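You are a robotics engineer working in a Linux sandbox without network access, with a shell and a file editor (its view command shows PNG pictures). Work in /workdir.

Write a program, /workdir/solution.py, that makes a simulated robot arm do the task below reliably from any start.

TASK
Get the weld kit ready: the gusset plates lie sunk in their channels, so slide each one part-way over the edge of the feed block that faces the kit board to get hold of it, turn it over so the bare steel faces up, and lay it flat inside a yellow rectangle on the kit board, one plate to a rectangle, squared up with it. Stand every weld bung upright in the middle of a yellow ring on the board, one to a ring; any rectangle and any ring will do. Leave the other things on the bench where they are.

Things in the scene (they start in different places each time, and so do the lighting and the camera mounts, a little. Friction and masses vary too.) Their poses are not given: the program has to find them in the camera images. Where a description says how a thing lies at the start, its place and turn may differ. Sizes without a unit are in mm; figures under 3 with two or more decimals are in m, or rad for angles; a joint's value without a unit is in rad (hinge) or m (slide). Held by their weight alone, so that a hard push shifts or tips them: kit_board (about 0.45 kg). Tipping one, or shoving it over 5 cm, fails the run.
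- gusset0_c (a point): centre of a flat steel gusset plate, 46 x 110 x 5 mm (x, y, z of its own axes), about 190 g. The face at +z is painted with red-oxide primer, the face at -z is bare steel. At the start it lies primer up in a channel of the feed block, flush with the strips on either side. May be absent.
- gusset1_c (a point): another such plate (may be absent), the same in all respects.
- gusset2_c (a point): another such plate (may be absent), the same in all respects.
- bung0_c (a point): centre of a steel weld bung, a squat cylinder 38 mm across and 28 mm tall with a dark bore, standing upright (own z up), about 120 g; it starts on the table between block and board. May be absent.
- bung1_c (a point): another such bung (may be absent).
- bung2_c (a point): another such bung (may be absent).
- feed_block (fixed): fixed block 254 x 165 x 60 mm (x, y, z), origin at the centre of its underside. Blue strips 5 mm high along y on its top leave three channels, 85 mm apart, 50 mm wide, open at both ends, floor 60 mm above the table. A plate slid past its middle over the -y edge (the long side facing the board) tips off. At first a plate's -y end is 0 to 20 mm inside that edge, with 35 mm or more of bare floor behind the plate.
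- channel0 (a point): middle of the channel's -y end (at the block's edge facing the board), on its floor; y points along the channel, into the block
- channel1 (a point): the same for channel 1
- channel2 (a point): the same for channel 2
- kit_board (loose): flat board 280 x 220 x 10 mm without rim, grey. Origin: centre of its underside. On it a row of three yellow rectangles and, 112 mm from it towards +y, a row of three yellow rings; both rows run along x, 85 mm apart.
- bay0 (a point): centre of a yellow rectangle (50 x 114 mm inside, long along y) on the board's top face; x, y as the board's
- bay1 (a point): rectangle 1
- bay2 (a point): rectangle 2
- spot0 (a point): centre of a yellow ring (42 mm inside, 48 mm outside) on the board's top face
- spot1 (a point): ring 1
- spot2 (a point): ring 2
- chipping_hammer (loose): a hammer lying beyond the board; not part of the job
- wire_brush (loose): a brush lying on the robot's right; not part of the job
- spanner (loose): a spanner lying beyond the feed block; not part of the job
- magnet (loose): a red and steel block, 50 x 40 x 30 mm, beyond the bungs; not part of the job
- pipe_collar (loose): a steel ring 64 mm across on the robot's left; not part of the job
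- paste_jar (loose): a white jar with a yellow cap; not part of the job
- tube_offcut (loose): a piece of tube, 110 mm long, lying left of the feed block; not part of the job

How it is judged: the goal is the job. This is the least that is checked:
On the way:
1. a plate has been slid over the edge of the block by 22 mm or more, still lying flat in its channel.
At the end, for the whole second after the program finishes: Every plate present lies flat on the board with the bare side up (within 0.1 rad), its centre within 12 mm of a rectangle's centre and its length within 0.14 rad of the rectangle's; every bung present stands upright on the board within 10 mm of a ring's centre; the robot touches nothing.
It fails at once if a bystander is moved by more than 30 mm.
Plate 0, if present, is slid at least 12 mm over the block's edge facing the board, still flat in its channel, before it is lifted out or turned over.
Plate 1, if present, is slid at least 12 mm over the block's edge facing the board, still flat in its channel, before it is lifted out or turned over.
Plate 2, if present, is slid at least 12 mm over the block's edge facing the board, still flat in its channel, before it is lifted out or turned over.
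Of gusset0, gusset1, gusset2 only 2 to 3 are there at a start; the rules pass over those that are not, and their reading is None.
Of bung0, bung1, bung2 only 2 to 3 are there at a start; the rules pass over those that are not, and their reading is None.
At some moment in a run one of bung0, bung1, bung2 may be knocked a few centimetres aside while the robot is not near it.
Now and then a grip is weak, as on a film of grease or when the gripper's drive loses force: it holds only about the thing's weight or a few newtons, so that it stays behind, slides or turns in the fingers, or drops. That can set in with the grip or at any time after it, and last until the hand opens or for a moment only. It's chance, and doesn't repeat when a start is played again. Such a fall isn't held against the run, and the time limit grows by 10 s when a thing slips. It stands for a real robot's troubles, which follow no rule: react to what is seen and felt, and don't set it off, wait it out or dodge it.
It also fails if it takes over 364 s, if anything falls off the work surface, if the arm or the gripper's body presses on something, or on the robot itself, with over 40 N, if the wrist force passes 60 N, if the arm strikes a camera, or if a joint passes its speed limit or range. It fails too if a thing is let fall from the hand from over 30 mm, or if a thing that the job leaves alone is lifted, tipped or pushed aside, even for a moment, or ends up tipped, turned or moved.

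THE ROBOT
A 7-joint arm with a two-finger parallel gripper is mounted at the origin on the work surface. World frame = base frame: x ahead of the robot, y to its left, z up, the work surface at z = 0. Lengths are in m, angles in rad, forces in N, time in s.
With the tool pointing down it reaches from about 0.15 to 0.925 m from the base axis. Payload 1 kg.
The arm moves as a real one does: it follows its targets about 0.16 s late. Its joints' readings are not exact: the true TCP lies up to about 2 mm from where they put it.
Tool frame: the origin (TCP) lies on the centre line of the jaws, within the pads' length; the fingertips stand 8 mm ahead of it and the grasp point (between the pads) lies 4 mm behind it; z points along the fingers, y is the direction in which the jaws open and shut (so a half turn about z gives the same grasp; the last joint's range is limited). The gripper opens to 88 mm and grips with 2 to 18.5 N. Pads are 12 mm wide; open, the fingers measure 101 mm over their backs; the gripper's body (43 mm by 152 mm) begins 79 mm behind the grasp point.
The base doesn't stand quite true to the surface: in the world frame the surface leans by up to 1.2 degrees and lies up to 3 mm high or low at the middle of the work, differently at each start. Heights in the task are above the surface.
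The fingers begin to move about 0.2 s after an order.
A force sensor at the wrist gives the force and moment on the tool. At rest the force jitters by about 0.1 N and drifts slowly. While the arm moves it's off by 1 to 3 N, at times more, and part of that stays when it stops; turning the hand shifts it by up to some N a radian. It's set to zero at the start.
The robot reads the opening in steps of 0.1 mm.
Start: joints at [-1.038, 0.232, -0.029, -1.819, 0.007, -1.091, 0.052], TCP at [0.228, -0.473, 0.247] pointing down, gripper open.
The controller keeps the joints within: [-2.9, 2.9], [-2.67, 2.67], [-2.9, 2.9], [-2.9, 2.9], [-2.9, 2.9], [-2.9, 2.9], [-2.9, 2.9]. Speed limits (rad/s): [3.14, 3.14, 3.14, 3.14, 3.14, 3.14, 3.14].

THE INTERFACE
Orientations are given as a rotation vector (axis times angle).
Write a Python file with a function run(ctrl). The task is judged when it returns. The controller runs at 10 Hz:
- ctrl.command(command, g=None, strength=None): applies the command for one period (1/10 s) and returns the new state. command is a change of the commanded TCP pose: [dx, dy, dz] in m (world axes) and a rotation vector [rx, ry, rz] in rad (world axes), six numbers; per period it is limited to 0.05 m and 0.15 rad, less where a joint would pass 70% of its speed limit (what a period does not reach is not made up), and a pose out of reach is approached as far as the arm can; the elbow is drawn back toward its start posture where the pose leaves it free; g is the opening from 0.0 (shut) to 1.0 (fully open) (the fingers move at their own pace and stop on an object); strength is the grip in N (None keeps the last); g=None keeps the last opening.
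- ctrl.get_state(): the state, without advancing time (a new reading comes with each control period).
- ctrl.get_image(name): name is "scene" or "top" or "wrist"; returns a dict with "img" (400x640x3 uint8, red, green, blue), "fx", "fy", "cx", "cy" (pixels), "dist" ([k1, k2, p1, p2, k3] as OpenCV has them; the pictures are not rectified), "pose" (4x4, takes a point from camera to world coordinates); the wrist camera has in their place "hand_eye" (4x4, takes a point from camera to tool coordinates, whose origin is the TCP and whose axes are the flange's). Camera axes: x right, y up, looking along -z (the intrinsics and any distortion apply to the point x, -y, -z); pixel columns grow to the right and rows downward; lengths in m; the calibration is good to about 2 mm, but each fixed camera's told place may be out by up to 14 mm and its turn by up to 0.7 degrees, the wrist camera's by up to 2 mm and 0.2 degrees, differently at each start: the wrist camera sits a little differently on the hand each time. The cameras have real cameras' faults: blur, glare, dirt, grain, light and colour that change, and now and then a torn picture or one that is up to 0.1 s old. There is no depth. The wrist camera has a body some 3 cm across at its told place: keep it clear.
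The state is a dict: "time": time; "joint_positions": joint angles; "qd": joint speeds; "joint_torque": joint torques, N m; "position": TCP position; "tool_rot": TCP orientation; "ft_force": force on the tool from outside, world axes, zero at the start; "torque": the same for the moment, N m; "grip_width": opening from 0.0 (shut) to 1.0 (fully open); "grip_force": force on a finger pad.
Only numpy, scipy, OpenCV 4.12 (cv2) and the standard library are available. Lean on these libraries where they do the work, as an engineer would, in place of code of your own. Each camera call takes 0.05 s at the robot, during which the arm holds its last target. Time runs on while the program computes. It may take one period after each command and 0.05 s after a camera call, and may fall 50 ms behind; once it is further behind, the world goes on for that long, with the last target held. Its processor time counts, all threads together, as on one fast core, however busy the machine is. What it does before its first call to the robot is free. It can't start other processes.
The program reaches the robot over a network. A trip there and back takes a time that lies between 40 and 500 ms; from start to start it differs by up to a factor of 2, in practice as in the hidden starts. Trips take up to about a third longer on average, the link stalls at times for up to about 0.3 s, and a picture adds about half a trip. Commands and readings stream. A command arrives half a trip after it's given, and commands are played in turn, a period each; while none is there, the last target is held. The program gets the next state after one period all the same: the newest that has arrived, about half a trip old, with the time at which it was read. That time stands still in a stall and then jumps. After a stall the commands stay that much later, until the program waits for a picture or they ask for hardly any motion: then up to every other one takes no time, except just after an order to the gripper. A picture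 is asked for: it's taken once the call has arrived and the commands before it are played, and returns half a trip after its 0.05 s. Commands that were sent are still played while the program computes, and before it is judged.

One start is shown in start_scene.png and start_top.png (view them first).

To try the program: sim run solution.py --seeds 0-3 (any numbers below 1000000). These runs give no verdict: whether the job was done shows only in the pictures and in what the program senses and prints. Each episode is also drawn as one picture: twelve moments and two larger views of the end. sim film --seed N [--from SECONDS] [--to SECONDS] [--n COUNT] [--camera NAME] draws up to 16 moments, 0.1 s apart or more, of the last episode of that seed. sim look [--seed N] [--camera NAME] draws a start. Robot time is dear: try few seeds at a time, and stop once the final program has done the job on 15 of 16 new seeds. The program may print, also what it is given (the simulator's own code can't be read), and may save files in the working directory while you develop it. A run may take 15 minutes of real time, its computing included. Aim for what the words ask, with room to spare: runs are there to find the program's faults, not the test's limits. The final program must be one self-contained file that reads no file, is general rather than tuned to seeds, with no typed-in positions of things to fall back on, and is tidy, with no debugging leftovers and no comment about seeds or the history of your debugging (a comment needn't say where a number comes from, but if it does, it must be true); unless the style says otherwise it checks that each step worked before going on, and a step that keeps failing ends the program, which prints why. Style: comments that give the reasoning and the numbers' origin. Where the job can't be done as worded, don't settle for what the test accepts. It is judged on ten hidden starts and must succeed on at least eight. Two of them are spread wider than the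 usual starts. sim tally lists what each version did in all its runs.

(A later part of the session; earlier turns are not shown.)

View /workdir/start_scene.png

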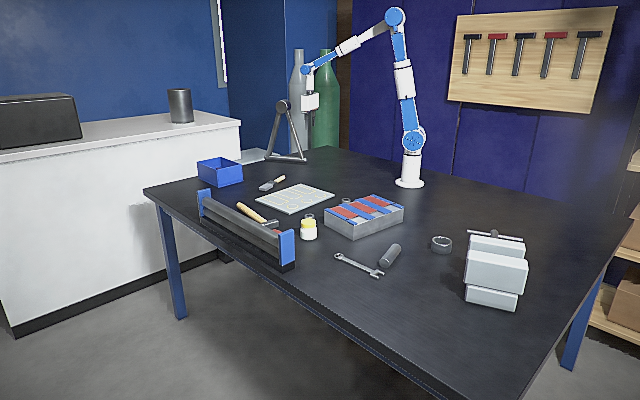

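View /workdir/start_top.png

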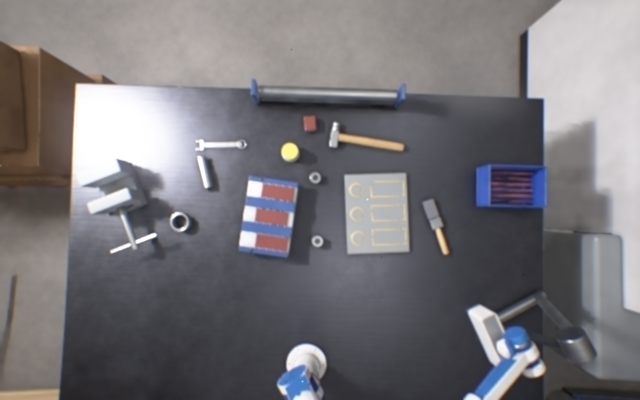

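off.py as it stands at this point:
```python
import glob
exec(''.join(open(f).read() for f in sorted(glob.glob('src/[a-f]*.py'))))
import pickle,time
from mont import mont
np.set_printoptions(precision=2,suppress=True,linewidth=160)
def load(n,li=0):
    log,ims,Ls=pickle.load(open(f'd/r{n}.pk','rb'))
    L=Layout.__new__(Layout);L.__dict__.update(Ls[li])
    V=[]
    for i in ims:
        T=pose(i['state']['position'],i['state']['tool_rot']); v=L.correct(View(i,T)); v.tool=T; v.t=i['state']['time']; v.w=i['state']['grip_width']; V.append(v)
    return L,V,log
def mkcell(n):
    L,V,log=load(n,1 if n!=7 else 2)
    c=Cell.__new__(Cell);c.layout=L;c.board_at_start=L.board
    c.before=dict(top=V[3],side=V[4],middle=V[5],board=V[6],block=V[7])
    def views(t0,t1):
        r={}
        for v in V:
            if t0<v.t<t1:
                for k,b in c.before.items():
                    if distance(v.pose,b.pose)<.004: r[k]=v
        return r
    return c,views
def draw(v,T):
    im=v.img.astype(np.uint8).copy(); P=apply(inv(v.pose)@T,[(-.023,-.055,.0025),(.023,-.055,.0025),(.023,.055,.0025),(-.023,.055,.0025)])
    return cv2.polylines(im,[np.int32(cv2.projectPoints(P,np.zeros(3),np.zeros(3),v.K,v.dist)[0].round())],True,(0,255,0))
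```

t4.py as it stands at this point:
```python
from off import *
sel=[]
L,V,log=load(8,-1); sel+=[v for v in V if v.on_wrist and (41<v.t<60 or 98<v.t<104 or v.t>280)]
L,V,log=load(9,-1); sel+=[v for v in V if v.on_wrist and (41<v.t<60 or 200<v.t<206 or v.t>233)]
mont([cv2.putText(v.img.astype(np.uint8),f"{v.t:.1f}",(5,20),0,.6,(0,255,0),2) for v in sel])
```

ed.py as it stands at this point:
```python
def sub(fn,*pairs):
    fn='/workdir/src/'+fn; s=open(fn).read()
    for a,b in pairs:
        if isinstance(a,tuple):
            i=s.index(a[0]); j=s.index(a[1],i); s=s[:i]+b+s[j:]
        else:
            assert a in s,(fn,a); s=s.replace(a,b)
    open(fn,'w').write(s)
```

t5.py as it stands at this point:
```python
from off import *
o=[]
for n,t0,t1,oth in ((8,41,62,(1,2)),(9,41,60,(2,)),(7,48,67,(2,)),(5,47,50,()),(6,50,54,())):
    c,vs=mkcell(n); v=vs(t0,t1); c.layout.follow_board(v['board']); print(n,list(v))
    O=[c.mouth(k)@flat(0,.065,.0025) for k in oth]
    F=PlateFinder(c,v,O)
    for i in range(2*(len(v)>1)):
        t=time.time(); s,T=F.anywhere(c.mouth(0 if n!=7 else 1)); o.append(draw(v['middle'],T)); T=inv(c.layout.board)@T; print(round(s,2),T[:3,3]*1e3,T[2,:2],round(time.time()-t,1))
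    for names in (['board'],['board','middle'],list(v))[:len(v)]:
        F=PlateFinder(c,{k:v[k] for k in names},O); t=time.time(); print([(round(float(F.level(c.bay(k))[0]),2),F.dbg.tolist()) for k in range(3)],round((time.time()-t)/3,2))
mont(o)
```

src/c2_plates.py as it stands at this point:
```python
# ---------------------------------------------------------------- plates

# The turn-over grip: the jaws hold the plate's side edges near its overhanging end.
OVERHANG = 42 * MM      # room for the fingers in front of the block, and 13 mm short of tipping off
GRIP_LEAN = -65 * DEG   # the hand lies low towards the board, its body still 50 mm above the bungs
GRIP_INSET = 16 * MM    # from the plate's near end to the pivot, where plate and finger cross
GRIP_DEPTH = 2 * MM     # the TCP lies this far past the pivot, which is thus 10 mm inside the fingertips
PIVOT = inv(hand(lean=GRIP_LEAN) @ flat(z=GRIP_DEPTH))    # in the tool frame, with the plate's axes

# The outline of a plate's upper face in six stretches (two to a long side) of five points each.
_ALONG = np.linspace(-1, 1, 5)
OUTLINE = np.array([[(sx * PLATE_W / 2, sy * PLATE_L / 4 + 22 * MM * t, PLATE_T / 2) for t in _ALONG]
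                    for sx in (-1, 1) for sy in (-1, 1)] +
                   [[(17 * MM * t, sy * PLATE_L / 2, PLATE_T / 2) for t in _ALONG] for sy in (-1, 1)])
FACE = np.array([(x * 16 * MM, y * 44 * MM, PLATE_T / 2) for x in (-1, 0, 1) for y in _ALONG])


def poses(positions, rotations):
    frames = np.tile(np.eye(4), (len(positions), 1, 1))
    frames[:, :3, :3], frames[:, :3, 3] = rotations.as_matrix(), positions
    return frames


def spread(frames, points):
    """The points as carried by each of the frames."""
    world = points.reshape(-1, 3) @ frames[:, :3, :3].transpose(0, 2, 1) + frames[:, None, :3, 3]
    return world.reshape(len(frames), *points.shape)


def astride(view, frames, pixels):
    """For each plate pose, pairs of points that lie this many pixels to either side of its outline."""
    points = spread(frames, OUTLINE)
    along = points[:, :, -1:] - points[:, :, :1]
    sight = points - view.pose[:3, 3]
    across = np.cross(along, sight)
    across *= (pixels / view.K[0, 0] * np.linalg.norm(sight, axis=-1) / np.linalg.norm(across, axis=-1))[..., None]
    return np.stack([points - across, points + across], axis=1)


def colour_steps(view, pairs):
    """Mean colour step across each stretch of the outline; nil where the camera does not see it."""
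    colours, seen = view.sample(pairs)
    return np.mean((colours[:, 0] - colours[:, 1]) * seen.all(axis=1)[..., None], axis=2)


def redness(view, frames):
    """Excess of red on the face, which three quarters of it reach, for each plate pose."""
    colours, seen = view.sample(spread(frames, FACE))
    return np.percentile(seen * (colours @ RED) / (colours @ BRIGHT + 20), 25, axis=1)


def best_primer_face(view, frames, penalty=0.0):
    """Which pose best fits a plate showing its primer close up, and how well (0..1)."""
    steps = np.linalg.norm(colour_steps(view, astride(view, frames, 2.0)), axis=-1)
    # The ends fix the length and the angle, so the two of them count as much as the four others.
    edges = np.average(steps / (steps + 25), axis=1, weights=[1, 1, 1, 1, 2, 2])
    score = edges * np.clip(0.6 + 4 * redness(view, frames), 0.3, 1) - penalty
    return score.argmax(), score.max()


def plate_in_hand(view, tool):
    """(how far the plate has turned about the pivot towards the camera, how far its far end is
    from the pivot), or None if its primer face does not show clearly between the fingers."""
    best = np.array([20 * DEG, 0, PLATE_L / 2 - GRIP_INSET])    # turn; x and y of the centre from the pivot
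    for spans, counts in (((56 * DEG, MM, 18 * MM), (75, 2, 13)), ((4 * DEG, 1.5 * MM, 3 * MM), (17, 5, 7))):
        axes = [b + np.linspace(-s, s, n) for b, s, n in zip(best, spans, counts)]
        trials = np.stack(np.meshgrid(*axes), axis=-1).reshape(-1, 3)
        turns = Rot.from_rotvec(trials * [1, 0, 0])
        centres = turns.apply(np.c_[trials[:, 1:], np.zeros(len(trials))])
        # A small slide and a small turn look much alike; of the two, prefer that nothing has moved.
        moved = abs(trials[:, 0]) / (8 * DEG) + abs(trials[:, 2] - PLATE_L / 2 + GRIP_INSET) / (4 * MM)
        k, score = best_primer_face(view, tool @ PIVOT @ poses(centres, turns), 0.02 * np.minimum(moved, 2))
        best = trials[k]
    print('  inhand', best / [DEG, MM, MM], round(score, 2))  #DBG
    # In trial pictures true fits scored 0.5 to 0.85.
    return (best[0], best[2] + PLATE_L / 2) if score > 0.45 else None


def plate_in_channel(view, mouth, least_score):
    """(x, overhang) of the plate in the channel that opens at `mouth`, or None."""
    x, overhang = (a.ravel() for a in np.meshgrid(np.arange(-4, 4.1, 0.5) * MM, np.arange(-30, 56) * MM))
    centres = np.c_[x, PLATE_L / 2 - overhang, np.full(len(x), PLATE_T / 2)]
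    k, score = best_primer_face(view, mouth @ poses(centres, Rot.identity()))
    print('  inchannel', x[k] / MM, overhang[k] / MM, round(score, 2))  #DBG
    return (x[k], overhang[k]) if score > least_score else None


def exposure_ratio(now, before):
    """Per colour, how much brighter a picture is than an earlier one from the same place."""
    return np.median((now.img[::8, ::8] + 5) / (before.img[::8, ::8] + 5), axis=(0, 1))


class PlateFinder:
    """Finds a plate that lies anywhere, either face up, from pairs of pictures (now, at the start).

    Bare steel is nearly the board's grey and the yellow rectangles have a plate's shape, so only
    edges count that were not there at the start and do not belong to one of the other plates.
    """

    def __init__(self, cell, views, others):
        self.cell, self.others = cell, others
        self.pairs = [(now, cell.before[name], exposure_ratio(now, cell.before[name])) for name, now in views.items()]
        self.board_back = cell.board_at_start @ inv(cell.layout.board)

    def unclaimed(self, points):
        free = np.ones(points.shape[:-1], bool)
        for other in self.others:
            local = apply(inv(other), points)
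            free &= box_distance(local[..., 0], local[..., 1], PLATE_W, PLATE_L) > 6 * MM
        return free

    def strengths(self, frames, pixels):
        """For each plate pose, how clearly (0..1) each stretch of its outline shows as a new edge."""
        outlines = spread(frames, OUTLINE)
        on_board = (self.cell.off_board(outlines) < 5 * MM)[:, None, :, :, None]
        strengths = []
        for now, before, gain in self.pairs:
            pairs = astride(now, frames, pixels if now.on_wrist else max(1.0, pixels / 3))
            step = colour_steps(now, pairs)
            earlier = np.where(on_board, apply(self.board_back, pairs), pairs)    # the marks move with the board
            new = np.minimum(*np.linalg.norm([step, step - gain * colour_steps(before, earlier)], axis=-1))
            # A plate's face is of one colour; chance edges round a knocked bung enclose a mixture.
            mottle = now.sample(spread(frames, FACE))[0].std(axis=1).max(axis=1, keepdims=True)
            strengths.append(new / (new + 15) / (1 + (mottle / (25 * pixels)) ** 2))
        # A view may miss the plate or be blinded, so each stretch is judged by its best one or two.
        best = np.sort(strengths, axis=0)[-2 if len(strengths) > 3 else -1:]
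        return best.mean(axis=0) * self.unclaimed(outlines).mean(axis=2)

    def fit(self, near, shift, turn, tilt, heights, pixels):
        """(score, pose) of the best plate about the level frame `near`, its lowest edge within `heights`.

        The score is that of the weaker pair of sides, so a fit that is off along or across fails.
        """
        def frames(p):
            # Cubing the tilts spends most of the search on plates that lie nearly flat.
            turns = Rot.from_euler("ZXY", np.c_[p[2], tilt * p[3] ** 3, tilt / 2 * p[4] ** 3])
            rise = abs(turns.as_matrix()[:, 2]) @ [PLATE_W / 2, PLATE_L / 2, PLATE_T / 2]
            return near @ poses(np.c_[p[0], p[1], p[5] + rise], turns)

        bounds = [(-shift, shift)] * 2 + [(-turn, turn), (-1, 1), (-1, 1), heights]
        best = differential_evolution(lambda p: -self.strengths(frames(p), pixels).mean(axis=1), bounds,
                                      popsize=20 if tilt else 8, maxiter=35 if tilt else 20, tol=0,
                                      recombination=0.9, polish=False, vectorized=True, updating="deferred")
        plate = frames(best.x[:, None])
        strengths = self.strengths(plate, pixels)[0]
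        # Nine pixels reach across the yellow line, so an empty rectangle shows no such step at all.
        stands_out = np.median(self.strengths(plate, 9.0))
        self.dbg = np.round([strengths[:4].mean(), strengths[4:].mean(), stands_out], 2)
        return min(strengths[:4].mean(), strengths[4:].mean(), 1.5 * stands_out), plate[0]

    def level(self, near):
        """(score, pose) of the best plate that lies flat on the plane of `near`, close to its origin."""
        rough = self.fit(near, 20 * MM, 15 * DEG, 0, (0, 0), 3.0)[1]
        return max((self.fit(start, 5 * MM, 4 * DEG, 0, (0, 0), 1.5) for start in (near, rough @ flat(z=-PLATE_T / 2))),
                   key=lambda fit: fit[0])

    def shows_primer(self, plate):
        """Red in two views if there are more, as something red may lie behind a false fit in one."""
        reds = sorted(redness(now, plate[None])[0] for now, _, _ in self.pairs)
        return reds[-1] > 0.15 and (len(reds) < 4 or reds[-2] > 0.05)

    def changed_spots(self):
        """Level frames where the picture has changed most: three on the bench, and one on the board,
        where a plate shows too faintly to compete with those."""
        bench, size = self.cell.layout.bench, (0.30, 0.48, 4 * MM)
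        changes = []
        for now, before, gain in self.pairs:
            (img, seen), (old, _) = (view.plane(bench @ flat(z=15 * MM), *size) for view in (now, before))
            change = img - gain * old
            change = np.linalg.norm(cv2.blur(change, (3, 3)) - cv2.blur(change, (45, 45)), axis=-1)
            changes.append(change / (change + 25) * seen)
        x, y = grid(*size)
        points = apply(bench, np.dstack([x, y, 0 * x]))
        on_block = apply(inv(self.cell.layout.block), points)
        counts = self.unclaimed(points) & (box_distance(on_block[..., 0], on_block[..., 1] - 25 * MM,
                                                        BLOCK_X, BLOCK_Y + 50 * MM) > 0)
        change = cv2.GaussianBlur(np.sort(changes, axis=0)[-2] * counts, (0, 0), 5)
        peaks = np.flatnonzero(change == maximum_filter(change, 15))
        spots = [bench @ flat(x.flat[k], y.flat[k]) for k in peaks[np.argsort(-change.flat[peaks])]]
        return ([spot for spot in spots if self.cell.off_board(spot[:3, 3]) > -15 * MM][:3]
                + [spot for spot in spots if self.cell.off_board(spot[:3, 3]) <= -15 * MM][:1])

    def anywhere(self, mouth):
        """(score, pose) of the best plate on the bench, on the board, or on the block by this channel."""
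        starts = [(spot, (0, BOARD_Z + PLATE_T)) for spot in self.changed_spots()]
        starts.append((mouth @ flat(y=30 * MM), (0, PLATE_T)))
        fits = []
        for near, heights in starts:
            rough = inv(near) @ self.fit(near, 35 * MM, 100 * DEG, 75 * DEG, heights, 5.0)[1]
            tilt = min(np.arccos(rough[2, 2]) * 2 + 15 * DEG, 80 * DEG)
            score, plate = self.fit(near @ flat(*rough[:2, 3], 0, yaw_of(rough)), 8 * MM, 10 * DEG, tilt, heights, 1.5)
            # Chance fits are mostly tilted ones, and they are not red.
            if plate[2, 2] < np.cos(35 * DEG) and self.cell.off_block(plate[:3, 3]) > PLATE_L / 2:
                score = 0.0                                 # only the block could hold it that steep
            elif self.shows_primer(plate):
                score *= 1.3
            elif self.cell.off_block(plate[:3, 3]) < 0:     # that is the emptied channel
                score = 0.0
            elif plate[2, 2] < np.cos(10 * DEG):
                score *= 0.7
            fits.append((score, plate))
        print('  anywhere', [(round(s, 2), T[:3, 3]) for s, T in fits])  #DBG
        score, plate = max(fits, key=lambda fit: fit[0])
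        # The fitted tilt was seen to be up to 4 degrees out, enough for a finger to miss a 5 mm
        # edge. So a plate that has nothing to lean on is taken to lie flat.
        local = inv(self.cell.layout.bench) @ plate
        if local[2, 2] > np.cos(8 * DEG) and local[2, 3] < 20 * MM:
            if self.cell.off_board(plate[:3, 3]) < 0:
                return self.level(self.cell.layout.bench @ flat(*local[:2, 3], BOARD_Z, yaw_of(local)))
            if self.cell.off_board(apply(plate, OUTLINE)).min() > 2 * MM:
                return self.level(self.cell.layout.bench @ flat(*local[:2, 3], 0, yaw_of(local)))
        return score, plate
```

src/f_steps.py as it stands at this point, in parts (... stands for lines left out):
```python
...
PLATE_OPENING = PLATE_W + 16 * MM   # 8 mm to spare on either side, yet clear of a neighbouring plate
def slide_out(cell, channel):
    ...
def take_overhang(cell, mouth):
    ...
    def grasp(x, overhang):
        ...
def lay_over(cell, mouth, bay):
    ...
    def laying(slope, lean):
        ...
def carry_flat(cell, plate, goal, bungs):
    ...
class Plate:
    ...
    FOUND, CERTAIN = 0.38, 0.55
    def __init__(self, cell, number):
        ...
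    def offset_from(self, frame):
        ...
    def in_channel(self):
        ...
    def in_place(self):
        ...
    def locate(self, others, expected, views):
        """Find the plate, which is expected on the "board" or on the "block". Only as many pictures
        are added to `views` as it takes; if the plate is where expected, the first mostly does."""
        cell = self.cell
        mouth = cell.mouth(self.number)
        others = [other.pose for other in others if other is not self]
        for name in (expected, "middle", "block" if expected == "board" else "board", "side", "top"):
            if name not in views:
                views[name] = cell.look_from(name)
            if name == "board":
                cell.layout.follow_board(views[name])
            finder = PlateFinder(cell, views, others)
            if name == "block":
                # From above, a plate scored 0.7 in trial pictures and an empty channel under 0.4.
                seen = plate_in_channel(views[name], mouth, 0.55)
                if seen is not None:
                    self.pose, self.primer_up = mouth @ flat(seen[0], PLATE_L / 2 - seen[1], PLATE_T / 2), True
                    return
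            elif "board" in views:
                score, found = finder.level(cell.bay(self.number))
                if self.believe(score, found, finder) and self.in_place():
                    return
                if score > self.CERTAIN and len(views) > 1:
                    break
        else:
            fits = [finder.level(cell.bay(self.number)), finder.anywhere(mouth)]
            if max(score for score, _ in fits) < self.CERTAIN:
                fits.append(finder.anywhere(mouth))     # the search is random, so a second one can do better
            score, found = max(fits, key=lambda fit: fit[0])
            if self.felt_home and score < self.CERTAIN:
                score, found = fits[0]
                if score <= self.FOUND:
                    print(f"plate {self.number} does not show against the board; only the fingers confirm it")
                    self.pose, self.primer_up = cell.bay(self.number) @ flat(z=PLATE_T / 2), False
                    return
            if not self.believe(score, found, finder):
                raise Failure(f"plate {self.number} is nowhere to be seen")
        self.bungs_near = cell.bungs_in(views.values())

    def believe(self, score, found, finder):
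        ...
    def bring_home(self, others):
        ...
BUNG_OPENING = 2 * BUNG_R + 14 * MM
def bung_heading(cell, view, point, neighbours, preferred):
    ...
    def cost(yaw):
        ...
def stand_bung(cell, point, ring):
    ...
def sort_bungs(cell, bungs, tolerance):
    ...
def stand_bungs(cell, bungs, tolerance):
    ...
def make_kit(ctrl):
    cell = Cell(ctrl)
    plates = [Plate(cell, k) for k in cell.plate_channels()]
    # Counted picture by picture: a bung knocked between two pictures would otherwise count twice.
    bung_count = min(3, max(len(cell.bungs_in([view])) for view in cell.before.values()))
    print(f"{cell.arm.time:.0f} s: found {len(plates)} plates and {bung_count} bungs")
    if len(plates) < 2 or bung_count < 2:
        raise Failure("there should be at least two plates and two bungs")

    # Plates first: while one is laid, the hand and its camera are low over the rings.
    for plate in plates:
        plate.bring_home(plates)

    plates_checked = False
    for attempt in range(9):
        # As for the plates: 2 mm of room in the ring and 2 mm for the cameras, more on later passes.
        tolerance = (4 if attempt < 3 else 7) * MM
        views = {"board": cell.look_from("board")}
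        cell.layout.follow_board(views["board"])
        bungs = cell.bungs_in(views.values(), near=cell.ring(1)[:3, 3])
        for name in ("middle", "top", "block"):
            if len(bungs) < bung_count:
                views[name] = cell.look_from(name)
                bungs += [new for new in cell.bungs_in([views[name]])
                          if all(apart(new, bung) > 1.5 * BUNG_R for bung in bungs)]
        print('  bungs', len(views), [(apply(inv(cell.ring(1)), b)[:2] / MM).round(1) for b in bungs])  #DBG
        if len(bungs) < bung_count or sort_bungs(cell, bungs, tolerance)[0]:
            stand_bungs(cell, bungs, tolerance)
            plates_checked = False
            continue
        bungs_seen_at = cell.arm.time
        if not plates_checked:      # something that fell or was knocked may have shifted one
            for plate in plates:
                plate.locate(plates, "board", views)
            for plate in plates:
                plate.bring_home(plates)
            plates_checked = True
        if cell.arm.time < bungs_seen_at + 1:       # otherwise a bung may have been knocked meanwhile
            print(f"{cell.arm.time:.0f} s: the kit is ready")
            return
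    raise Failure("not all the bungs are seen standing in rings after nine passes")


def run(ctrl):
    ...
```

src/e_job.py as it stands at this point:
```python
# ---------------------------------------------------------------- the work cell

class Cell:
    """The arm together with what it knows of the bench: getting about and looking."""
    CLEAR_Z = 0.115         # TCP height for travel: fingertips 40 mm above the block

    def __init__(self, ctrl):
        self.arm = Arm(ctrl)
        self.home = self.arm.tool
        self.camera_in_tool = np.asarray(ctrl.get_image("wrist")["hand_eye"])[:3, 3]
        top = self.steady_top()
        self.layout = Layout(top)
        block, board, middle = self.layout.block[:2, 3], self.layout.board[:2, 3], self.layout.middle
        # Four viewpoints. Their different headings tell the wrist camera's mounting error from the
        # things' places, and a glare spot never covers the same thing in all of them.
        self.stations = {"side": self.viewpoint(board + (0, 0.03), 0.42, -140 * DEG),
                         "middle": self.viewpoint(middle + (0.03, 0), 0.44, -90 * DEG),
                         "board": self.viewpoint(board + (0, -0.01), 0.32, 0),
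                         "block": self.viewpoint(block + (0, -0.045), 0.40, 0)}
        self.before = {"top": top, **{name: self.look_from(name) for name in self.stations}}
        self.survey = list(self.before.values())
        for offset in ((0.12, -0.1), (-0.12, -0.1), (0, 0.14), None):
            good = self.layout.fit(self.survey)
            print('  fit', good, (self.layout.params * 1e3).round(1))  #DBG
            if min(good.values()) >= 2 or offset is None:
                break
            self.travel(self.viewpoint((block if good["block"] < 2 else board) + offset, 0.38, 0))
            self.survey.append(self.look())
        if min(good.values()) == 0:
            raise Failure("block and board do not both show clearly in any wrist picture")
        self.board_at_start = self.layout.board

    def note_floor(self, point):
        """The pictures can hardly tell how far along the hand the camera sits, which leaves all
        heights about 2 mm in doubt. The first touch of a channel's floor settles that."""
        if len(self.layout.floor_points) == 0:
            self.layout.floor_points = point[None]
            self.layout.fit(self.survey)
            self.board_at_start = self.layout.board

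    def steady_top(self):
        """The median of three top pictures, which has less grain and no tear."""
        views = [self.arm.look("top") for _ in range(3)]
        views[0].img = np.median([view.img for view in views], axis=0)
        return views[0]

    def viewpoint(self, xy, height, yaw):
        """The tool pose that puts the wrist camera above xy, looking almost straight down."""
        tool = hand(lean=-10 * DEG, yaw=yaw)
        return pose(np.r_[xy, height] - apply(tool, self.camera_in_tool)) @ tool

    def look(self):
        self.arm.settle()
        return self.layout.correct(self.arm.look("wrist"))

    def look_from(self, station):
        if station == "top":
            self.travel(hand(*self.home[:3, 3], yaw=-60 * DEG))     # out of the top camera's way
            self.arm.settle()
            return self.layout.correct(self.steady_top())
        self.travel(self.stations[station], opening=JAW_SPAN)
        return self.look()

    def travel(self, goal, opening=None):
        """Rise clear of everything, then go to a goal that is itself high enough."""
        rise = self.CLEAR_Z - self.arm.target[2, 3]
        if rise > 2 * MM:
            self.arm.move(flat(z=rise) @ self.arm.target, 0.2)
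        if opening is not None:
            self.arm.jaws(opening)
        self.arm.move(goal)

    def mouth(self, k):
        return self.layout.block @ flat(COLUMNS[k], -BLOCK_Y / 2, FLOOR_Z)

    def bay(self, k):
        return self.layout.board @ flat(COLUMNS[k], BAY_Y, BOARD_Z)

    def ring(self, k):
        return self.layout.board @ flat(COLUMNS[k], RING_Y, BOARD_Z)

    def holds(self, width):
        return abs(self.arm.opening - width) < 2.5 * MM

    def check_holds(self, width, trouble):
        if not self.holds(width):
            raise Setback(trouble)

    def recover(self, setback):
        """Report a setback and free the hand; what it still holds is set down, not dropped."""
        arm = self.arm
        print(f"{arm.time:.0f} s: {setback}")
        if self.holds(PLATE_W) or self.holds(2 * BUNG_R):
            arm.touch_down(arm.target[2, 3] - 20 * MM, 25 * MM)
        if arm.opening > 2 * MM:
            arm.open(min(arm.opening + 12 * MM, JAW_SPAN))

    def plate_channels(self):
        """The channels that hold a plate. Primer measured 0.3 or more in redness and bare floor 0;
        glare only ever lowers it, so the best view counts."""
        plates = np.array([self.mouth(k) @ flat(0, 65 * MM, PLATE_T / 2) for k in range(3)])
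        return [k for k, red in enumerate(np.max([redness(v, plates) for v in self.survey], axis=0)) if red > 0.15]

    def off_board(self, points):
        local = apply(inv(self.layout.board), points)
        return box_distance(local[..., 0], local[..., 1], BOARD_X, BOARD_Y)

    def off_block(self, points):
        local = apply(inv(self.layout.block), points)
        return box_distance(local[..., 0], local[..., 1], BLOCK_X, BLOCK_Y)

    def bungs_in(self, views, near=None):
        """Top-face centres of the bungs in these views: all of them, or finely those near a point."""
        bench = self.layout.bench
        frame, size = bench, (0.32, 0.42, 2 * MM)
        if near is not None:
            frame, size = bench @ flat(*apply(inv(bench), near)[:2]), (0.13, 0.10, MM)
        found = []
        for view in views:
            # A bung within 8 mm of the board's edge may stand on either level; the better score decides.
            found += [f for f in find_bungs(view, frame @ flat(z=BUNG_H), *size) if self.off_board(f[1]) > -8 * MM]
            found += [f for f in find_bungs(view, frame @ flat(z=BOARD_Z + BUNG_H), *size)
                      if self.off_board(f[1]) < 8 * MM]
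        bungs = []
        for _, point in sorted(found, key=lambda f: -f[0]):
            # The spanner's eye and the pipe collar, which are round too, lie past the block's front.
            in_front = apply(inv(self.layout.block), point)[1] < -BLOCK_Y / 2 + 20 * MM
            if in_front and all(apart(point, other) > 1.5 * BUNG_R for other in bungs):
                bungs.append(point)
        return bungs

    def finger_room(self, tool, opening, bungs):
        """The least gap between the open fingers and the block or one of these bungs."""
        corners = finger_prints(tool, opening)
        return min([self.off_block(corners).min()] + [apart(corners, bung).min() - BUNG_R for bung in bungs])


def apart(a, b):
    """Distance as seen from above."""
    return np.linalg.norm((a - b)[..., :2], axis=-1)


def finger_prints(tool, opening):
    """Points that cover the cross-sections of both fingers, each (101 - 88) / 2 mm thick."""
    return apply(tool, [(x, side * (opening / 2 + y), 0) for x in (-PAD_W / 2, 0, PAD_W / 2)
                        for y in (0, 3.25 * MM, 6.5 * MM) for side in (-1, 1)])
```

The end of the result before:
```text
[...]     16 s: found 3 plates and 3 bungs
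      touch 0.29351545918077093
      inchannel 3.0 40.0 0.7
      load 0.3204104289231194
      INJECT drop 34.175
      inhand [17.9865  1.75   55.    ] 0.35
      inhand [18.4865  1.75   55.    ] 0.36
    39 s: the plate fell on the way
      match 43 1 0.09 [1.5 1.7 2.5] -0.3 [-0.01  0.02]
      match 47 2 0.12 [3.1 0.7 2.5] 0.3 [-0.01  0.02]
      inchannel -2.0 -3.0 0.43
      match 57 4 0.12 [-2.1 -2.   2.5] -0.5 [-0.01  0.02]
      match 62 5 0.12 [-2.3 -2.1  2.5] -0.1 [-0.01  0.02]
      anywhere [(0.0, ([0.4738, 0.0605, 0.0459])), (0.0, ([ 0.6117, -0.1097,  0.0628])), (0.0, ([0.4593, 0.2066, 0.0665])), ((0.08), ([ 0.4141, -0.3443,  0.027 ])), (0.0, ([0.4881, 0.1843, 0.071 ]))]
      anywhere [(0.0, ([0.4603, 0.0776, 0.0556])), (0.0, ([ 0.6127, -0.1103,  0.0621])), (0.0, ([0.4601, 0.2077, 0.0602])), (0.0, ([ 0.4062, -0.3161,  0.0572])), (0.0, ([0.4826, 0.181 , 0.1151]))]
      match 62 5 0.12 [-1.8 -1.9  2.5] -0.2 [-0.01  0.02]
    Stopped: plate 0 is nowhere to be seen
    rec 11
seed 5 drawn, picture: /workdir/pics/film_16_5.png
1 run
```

```bash
cd /workdir; cat > t4.py <<'E'
from off import *
L,V,log=load(11,-1); sel=[v for v in V if (41<v.t)][:5]
L,V,log=load(10,-1); sel+=V[-1:]
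mont([cv2.putText(v.img.astype(np.uint8),f"{v.t:.1f}",(5,20),0,.6,(0,255,0),2) for v in sel])
E
python3 t4.py
```

View /workdir/d/m.png

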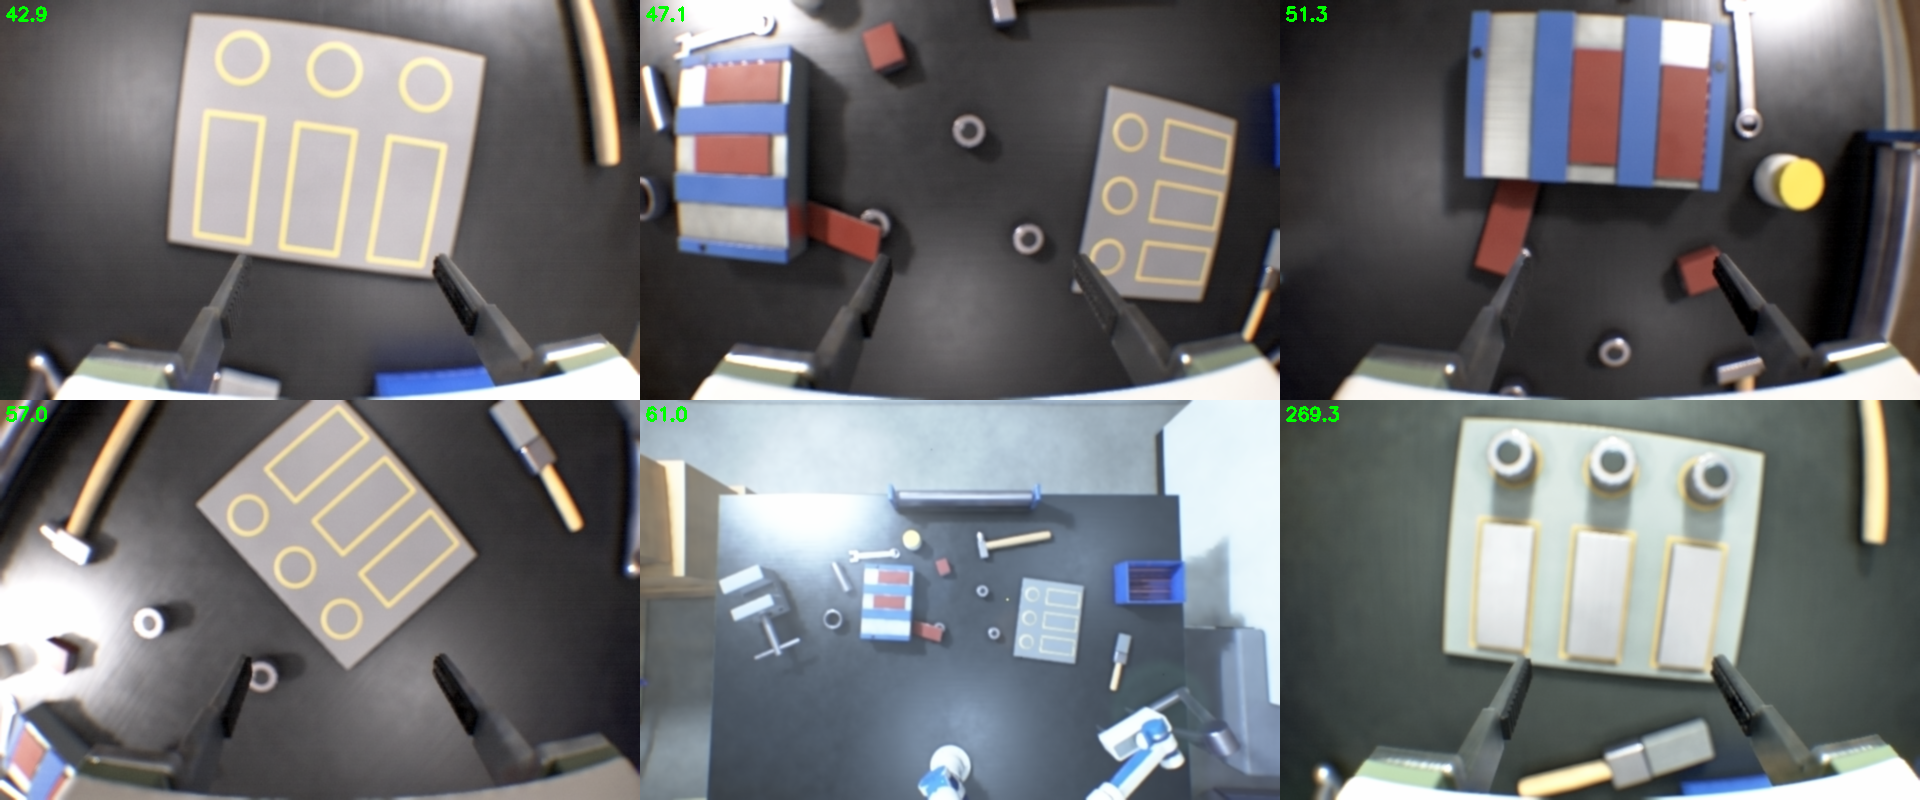

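```bash
cd /workdir; python3 - <<'E'
from ed import sub
sub('c2_plates.py',
('''    def fit(self, near''','''    def plausibility(self, frames):
        """A weight for each pose of a stray plate. Chance fits are mostly tilted and are not red;
        no plate reaches into the block, and a grey one on top of it is the emptied channel."""
        outlines = spread(frames, OUTLINE)
        buried = ((self.cell.off_block(outlines) < -4 * MM)
                  & (apply(inv(self.cell.layout.block), outlines)[..., 2] < FLOOR_Z - 4 * MM)).mean(axis=(1, 2))
        reds = np.sort([redness(now, frames) for now, _, _ in self.pairs], axis=0)
        red = np.clip(reds[-2:] / 0.15, 0, 1).mean(axis=0)
        grey_weight = np.where(self.cell.off_block(frames[:, :3, 3]) < 10 * MM, 0.3, 1.0)
        tilt = np.arccos(np.minimum(frames[:, 2, 2], 1))
        return (1.3 * red + grey_weight * (1 - red)) * (1 - buried) ** 2 * (1 - 0.55 * np.maximum(tilt - 6 * DEG, 0))

    def fit(self, near'''),
('''        best = differential_evolution(lambda p: -self.strengths(frames(p), pixels).mean(axis=1), bounds,
                                      popsize=20 if tilt else 8, maxiter=35 if tilt else 20, tol=0,
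''','''        def weight(plates):
            return self.plausibility(plates) if tilt else np.ones(len(plates))

        def cost(p):
            plates = frames(p)
            return -self.strengths(plates, pixels).mean(axis=1) * weight(plates)

        best = differential_evolution(cost, bounds, popsize=20 if tilt else 8, maxiter=35 if tilt else 20, tol=0,
'''),
('''        bounds = [(-shift, shift)] * 2 + [(-turn, turn), (-1, 1), (-1, 1), heights]
''',''),
('''        best = differential_evolution(cost''','''        bounds = [(-shift, shift)] * 2 + [(-turn, turn), (-1, 1), (-1, 1), heights]
        best = differential_evolution(cost'''),
('1.5 * stands_out), plate[0]','1.5 * stands_out) * weight(plate)[0], plate[0]'),
('''            # Cubing the tilts spends most of the search on plates that lie nearly flat.
''',''),('tilt * p[3] ** 3, tilt / 2 * p[4] ** 3','tilt * p[3], tilt / 2 * p[4]'),
(('        fits = []\n','        print(\'  anywhere'),'''        # First with blunt edges, which are easier to hit, then the best two again with sharp ones.
        rough = [(*self.fit(near, 35 * MM, 100 * DEG, 60 * DEG, heights, 5.0), near, heights) for near, heights in starts]
        fits = []
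        for _, plate, near, heights in sorted(rough, key=lambda fit: fit[0])[-2:]:
            local = inv(near) @ plate
            fits.append(self.fit(near @ flat(*local[:2, 3], 0, yaw_of(local)), 8 * MM, 10 * DEG,
                                 np.arccos(local[2, 2]) + 20 * DEG, heights, 1.5))
'''))
sub('f_steps.py',('''        # As for the plates: 2 mm of room in the ring and 2 mm for the cameras, more on later passes.
        tolerance = (4 if''','''        # The ring leaves 2 mm, and well placed bungs were measured up to 3 mm out. If one is still a
        # little further out on later passes, the measurement is the likelier fault.
        tolerance = (5 if'''))
E
cat > t5.py <<'E'
from off import *
import sys
o=[]
n,t0,t1,oth,ch=((8,41,62,(1,2),0),(11,41,62,(1,2),0),(7,48,67,(2,),1),(10,135,154,(),2))[int(sys.argv[1])]
c,vs=mkcell(n); v=vs(t0,t1); c.layout.follow_board(v['board'])
O=[c.mouth(k)@flat(0,.065,.0025) for k in oth]+([c.bay(k) for k in (0,1)] if n==10 else [])
F=PlateFinder(c,v,O)
for i in range(6):
    t=time.time(); s,T=F.anywhere(c.mouth(ch)); o.append(draw(v['middle'],T)); T=inv(c.layout.board)@T; print(n,round(s,2),T[:3,3]*1e3,T[2,:2],round(yaw_of(T)/DEG),round(time.time()-t,1))
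if n==11: mont(o)
E
for i in 0 1 2 3; do OMP_NUM_THREADS=1 python3 t5.py $i > d/o$i & done; wait; cat d/o? | grep -v anyw
```

```text
8 0.83 [-53.93 165.21  11.33] [ 0.03 -0.1 ] -6 5.3
8 0.83 [-53.82 165.35  11.81] [ 0.04 -0.1 ] -6 5.3
8 0.83 [-53.96 165.3   11.26] [ 0.03 -0.1 ] -6 4.5
8 0.83 [-53.98 165.34  11.44] [ 0.03 -0.1 ] -6 5.0
8 0.83 [-53.98 165.31  11.08] [ 0.03 -0.1 ] -6 4.7
8 0.83 [-53.96 165.42  11.23] [ 0.04 -0.1 ] -6 4.2
11 0.25 [-96.88 427.82   2.5 ] [ 0. -0.] -8 5.3
11 0.23 [-96.93 423.32   2.5 ] [ 0. -0.] -9 5.2
11 0.25 [-96.85 427.83   2.5 ] [-0. -0.] -8 4.0
11 0.25 [-96.78 427.84   2.5 ] [ 0. -0.] -9 4.0
11 0.23 [-96.85 423.27   2.5 ] [-0. -0.] -9 4.4
11 0.25 [-96.84 427.84   2.5 ] [-0. -0.] -8 5.4
7 0.6 [  1.46 -37.85  12.5 ] [-0.  0.] 0 5.1
7 0.6 [  1.49 -37.84  12.5 ] [-0. -0.] 0 5.2
7 0.6 [  1.48 -37.74  12.5 ] [-0. -0.] 0 5.4
7 0.6 [  1.48 -37.79  12.5 ] [-0.  0.] 0 5.3
7 0.6 [  1.48 -37.8   12.5 ] [-0.  0.] 0 4.9
7 0.6 [  1.48 -37.84  12.5 ] [-0. -0.] 0 5.0
10 0.86 [ 26.63 334.91   2.5 ] [-0. -0.] -6 4.4
10 0.86 [ 26.52 334.92   2.5 ] [-0. -0.] -6 5.1
10 0.86 [ 26.63 334.94   2.5 ] [-0. -0.] -6 5.1
10 0.86 [ 26.51 334.93   2.5 ] [-0. -0.] -6 4.4
10 0.86 [ 26.52 334.93   2.5 ] [-0. -0.] -6 4.3
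10 0.86 [ 26.62 335.05   2.5 ] [-0.  0.] -6 4.4
```

```bash
cd /workdir; head -2 d/o1; cat > t6.py <<'E'
from off import *
c,vs=mkcell(11); v=vs(41,62)
F=PlateFinder(c,v,[c.mouth(k)@flat(0,.065,.0025) for k in (1,2)]); print(list(v))
M=inv(c.mouth(0)@flat(z=-.06))
print([(M@s)[:3,3]*1e3 for s in F.changed_spots()])
o=[]
def show(s,T):
    print(round(s,2),F.dbg,(M@T)[:3,3]*1e3,(M@T)[2,:2],F.strengths(T[None],1.5),F.strengths(T[None],5),F.plausibility(T[None]))
    o.append(np.hstack([cv2.resize(draw(v[k],T)[150:300,130:280],None,fx=3,fy=3) for k in ('middle','block')]))
near=F.changed_spots()[0]
show(*F.fit(near,.035,100*DEG,60*DEG,(0,.015),5))
show(*F.fit(near,.035,40*DEG,40*DEG,(0,.015),2))
pl=F.plausibility;F.plausibility=lambda f:np.ones(len(f))
a=[F.fit(near,.035,40*DEG,40*DEG,(0,.015),p) for p in (3,1.5)];F.plausibility=pl
for x in a: show(*x)
mont(o,nc=2)
E
python3 t6.py
```

View /workdir/d/m.png

```text
  anywhere [(np.float64(0.22), array([ 0.6 , -0.08,  0.03])), (np.float64(0.39), array([0.47, 0.08, 0.02]))]
11 0.25 [-96.88 427.82   2.5 ] [ 0. -0.] -8 5.3
['board', 'middle', 'block', 'side', 'top']
[array([-10.72, -62.02,   0.  ]), array([ 130.18, -230.98,    0.  ]), array([-75.31, 102.87,   0.  ]), array([ -25.02, -483.32,    0.  ])]
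0.87 [0.75 0.67 0.77] [ -7.65 -59.05  23.99] [ 0.09 -0.08] [[0.41 0.38 0.31 0.43 0.35 0.23]] [[0.8  0.74 0.67 0.8  0.75 0.6 ]] [1.3]
0.5 [0.54 0.38 0.79] [-10.02 -60.43  19.68] [ 0.05 -0.11] [[0.47 0.42 0.37 0.46 0.37 0.22]] [[0.8  0.76 0.67 0.81 0.7  0.52]] [1.3]
0.71 [0.56 0.48 0.81] [ -8.05 -74.37  40.78] [ 0.05 -0.64] [[0.64 0.73 0.62 0.78 0.63 0.62]] [[0.8  0.86 0.74 0.87 0.72 0.78]] [0.89]
0.48 [0.56 0.48 0.81] [ -7.92 -67.54  48.67] [-0.22  0.52] [[0.64 0.54 0.44 0.62 0.54 0.42]] [[0.83 0.77 0.69 0.83 0.73 0.68]] [0.93]
```

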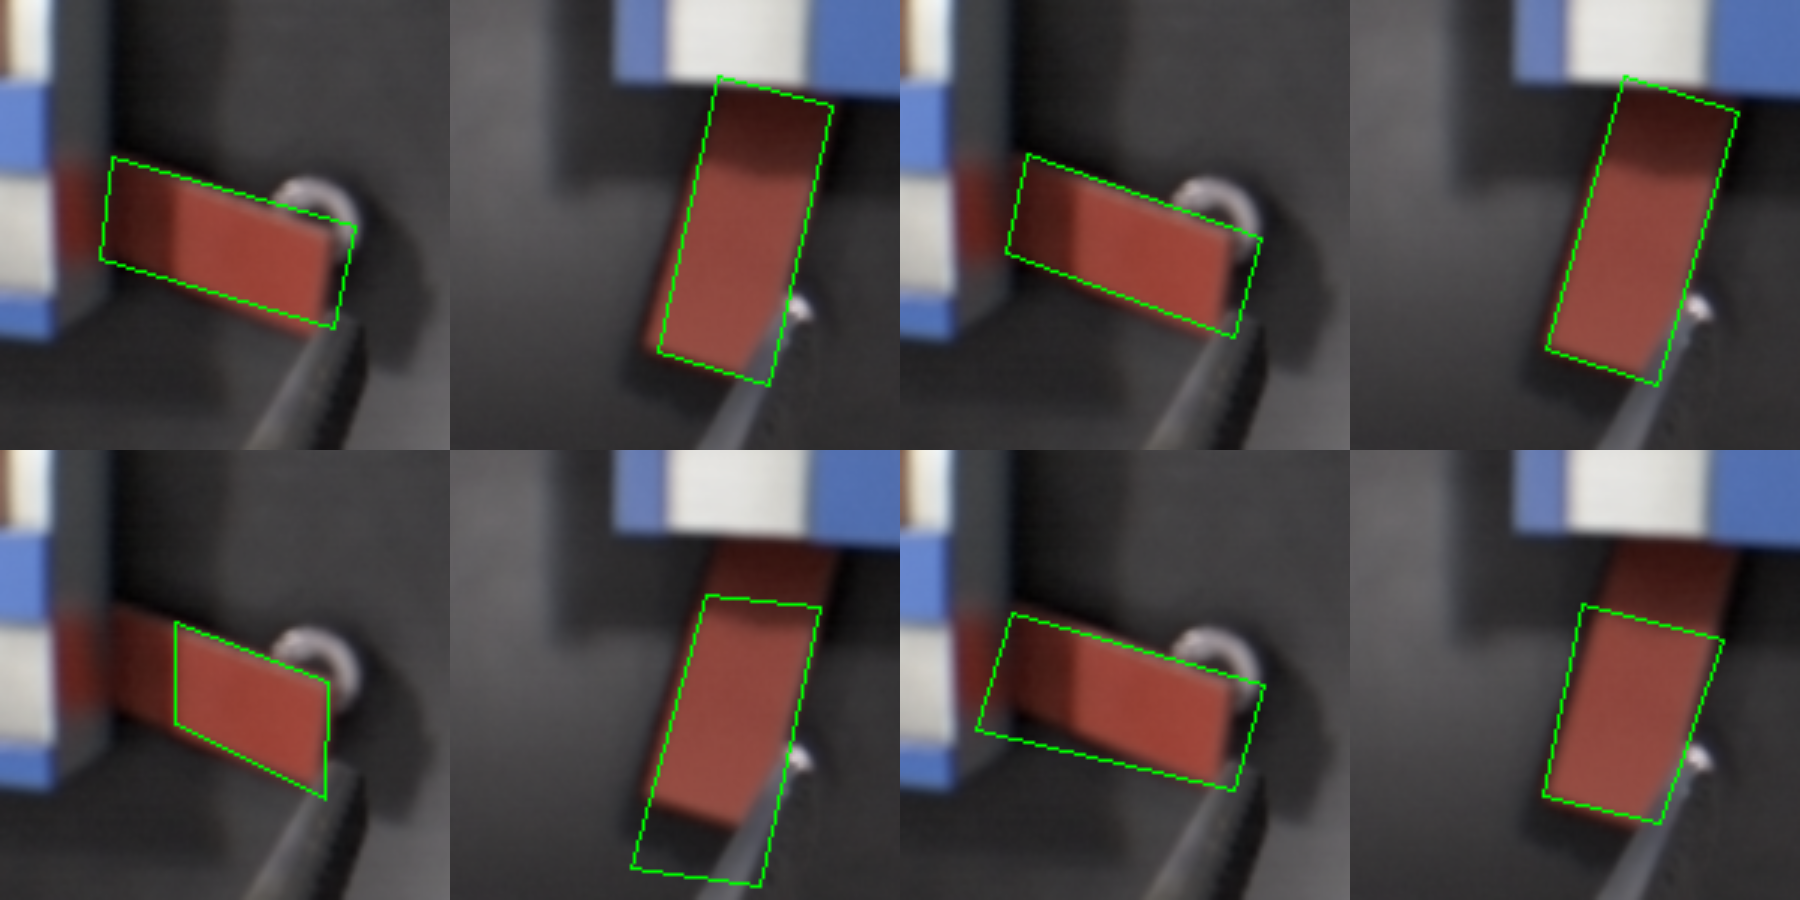

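```bash
cd /workdir; python3 - <<'E'
from ed import sub
s=open('src/c2_plates.py').read()
s=s[:s.index('    def strengths(')]+'''    def strengths(self, frames, pixels):
        """How clearly (0..1) the outline shows as a new edge, by view, plate pose and stretch."""
        outlines = spread(frames, OUTLINE)
        on_board = (self.cell.off_board(outlines) < 5 * MM)[:, None, :, :, None]
        strengths = []
        for now, before, gain in self.pairs:
            pairs = astride(now, frames, pixels if now.on_wrist else max(1.0, pixels / 3))
            step = colour_steps(now, pairs)
            earlier = np.where(on_board, apply(self.board_back, pairs), pairs)    # the marks move with the board
            new = np.minimum(*np.linalg.norm([step, step - gain * colour_steps(before, earlier)], axis=-1))
            strengths.append(new / (new + 15))      # levels off, so that no single edge dominates
        return np.array(strengths) * self.unclaimed(outlines).mean(axis=2)

    def confidence(self, plate):
        """The strength of the weaker pair of sides, so that a fit that is off along or across fails.
        The face must also differ from what lies 9 pixels out, past a yellow line; an empty
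        rectangle's does not."""
        edges, wide = (best_views(self.strengths(plate[None], pixels))[0] for pixels in (1.5, 9.0))
        return min(edges[:4].mean(), edges[4:].mean(), 1.5 * np.median(wide))

    def shows_primer(self, plate):
        return best_views([redness(now, plate[None]) for now, _, _ in self.pairs])[0] > PRIMER

    def plausibility(self, frames):
        """A weight for each pose of a stray plate. Chance fits are mostly tilted, mottled and not
        red; no plate reaches into the block, and a grey one on top of it is the emptied channel."""
        outlines = spread(frames, OUTLINE)
        buried = ((self.cell.off_block(outlines) < -4 * MM)
                  & (apply(inv(self.cell.layout.block), outlines)[..., 2] < FLOOR_Z - 4 * MM)).mean(axis=(1, 2))
        red = np.clip(best_views([redness(now, frames) for now, _, _ in self.pairs]) / PRIMER, 0, 1)
        mottle = np.median([now.sample(spread(frames, FACE))[0].std(axis=1).max(axis=1)
                            for now, _, _ in self.pairs], axis=0)
        grey = np.where(self.cell.off_block(frames[:, :3, 3]) < 10 * MM, 0.3, 1.0) / (1 + (mottle / 60) ** 2)
        tilt = np.arccos(np.minimum(frames[:, 2, 2], 1))
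        return (1.3 * red + grey * (1 - red)) * (1 - buried) ** 2 * (1 - 0.5 * np.maximum(tilt - 6 * DEG, 0))

    def sharp_fit(self, frames):
        return self.strengths(frames, 1.5).mean(axis=(0, 2))

    def blunt_fit(self, frames):
        """Edges 10 pixels wide are easier for a search to hit."""
        return self.strengths(frames, 5.0).mean(axis=(0, 2))

    def level(self, near):
        """(confidence, pose) of the best plate that lies flat on the plane of `near`, close to its origin."""
        rough = search_plate(self.blunt_fit, near, 20 * MM, 15 * DEG)[1] @ flat(z=-PLATE_T / 2)
        plate = best_of([search_plate(self.sharp_fit, start, 6 * MM, 4 * DEG) for start in (near, rough)])[1]
        return self.confidence(plate), plate

'''+s[s.index('    def changed_spots'):]
open('src/c2_plates.py','w').write(s)
sub('c2_plates.py',
('''class PlateFinder:''','''def best_of(fits):
    return max(fits, key=lambda fit: fit[0])


def best_views(values):
    """A view may miss the plate or be blinded, so go by the best one, or by the best two of many."""
    return np.sort(values, axis=0)[-2 if len(values) > 3 else -1:].mean(axis=0)


def search_plate(merit, near, shift, turn, tilt=0.0, lift=0.0):
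    """(merit, pose) of the best plate about the level frame `near`, its lowest edge up to `lift` above it."""
    def frames(p):
        turns = Rot.from_euler("ZXY", p[2:5].T)
        rise = abs(turns.as_matrix()[:, 2]) @ [PLATE_W / 2, PLATE_L / 2, PLATE_T / 2]
        return near @ poses(np.c_[p[0], p[1], p[5] + rise], turns)

    bounds = [(-shift, shift), (-shift, shift), (-turn, turn), (-tilt, tilt), (-0.7 * tilt, 0.7 * tilt), (0, lift)]
    best = differential_evolution(lambda p: -merit(frames(p)), bounds, popsize=20 if tilt else 8,
                                  maxiter=35 if tilt else 20, tol=0, recombination=0.9, polish=False,
                                  vectorized=True, updating="deferred")
    return -best.fun, frames(best.x[:, None])[0]


class PlateFinder:'''),
(('        """(score, pose) of the best plate on the bench','        # The fitted tilt'),'''        """(confidence, pose) of the best plate on the bench, on the board, or on the block by this channel."""
        starts = [(spot, BOARD_Z + PLATE_T) for spot in self.changed_spots()] + [(mouth @ flat(y=30 * MM), PLATE_T)]
        rough = [(*search_plate(lambda frames: self.blunt_fit(frames) * self.plausibility(frames),
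                                near, 35 * MM, 100 * DEG, 60 * DEG, lift), near, lift) for near, lift in starts]
        fits = []
        # The plausibility would bias the tilt, so the edges alone settle the best two candidates' poses.
        for _, plate, near, lift in sorted(rough, key=lambda fit: fit[0])[-2:]:
            local = inv(near) @ plate
            about = near @ flat(*local[:2, 3], 0, yaw_of(local))
            plate = best_of([search_plate(self.sharp_fit, about, 10 * MM, 10 * DEG,
                                          np.arccos(local[2, 2]) + 25 * DEG, lift) for _ in range(2)])[1]
            fits.append((self.confidence(plate) * self.plausibility(plate[None])[0], plate))
        print('  anywhere', [(round(s, 2), T[:3, 3]) for s, T in fits])  #DBG
        score, plate = best_of(fits)
'''),
('''

def poses(''','''PRIMER = 0.15   # least redness of a primer face: it measured 0.3 or more without glare, bare steel 0


def poses('''))
sub('f_steps.py',('max(fits, key=lambda fit: fit[0])','best_of(fits)'),('max(score for score, _ in fits)','best_of(fits)[0]'),
('''        self.bungs_near = cell.bungs_in(views.values())
''','''        # A bung that has vanished may be under the plate, so it is assumed where it was.
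        self.bungs_near = cell.bungs_in(views.values())
        if len(self.bungs_near) < len(cell.bungs_at_start):
            self.bungs_near += cell.bungs_at_start
'''),
(('    # Counted picture','    print(f"{cell.arm.time:.0f} s: found'),'    bung_count = len(cell.bungs_at_start)\n'))
sub('e_job.py',(('        """The channels that hold','        plates = np'),'        """The channels that hold a plate. Glare only ever lowers the redness, so the best view counts."""\n'),('red > 0.15','red > PRIMER'),
('''        self.board_at_start = self.layout.board

    def note''','''        self.board_at_start = self.layout.board
        # From a single picture, since a bung knocked between two pictures would count twice.
        self.bungs_at_start = max((self.bungs_in([view]) for view in self.before.values()), key=len)[:3]

    def note'''))
E
for i in 0 1 2 3; do OMP_NUM_THREADS=1 python3 t5.py $i > d/o$i & done; wait; cat d/o? | grep -v anyw; grep -h anyw d/o? | sed 's/np.float64//g;s/array//g' | awk 'NR%3==0'
```

```text
8 0.92 [-54.24 164.96   7.51] [ 0.06 -0.06] -6 5.6
8 0.92 [-54.3  164.25  10.03] [ 0.09 -0.08] -5 4.6
8 0.84 [-54.59 162.99   6.46] [-0.16  0.  ] -8 5.0
8 0.82 [-54.53 162.86   6.59] [-0.17 -0.  ] -7 5.1
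8 0.9 [-54.24 164.7    7.14] [ 0.03 -0.07] -6 5.4
8 0.83 [-54.52 162.82   6.12] [-0.15  0.  ] -7 5.8
11 0.67 [-93.39 424.11  24.16] [ 0.07 -0.36] -4 5.7
11 0.67 [-93.12 424.11  24.4 ] [ 0.08 -0.37] -4 4.9
11 0.66 [-93.06 424.39  24.51] [ 0.08 -0.37] -4 4.1
11 0.67 [-93.05 424.2   24.43] [ 0.08 -0.36] -4 5.0
11 0.67 [-93.04 424.25  24.63] [ 0.1  -0.36] -4 5.3
11 0.67 [-93.2  424.25  24.18] [ 0.08 -0.36] -4 5.3
7 0.5 [  0.85 -52.42  12.5 ] [-0.  0.] 1 5.7
7 0.21 [-78.89 227.36  34.6 ] [0.29 0.47] -7 4.7
7 0.32 [-27.21 205.38  18.08] [0.1  0.17] 60 4.3
7 0.28 [-49.06 198.06  36.71] [-0.29  0.5 ] -71 5.3
7 0.28 [-48.01 198.24  37.87] [ 0.31 -0.49] 109 5.1
7 0.5 [  1.   -52.38  12.5 ] [0. 0.] 1 5.8
10 0.88 [ 26.73 335.01   2.5 ] [-0. -0.] -8 5.8
10 0.88 [ 26.71 334.96   2.5 ] [-0. -0.] -8 6.0
10 0.88 [ 26.72 335.06   2.5 ] [-0. -0.] -8 5.1
10 0.88 [ 26.67 334.95   2.5 ] [-0. -0.] -8 5.8
10 0.88 [ 26.68 334.9    2.5 ] [-0. -0.] -8 5.8
10 0.88 [ 26.66 334.88   2.5 ] [-0.  0.] -8 5.8
  anywhere [((0.35), ([0.56, 0.02, 0.04])), ((0.84), ([ 0.45, -0.17,  0.01]))]
  anywhere [((0.33), ([0.55, 0.02, 0.04])), ((0.83), ([ 0.45, -0.17,  0.01]))]
  anywhere [((0.3), ([ 0.61, -0.11, -0.  ])), ((0.66), ([0.47, 0.08, 0.02]))]
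  anywhere [((0.23), ([ 0.61, -0.12,  0.02])), ((0.67), ([0.47, 0.08, 0.02]))]
  anywhere [((0.32), ([ 0.46, -0.01,  0.02])), ((0.29), ([ 0.43, -0.02,  0.01]))]
  anywhere [((0.64), ([ 0.51, -0.27,  0.01])), ((0.3), ([ 0.44, -0.02,  0.04]))]
  anywhere [((0.23), ([ 0.39, -0.42,  0.02])), ((0.87), ([ 0.54, -0.02,  0.01]))]
  anywhere [((0.22), ([ 0.45, -0.44,  0.02])), ((0.87), ([ 0.54, -0.02,  0.01]))]
```

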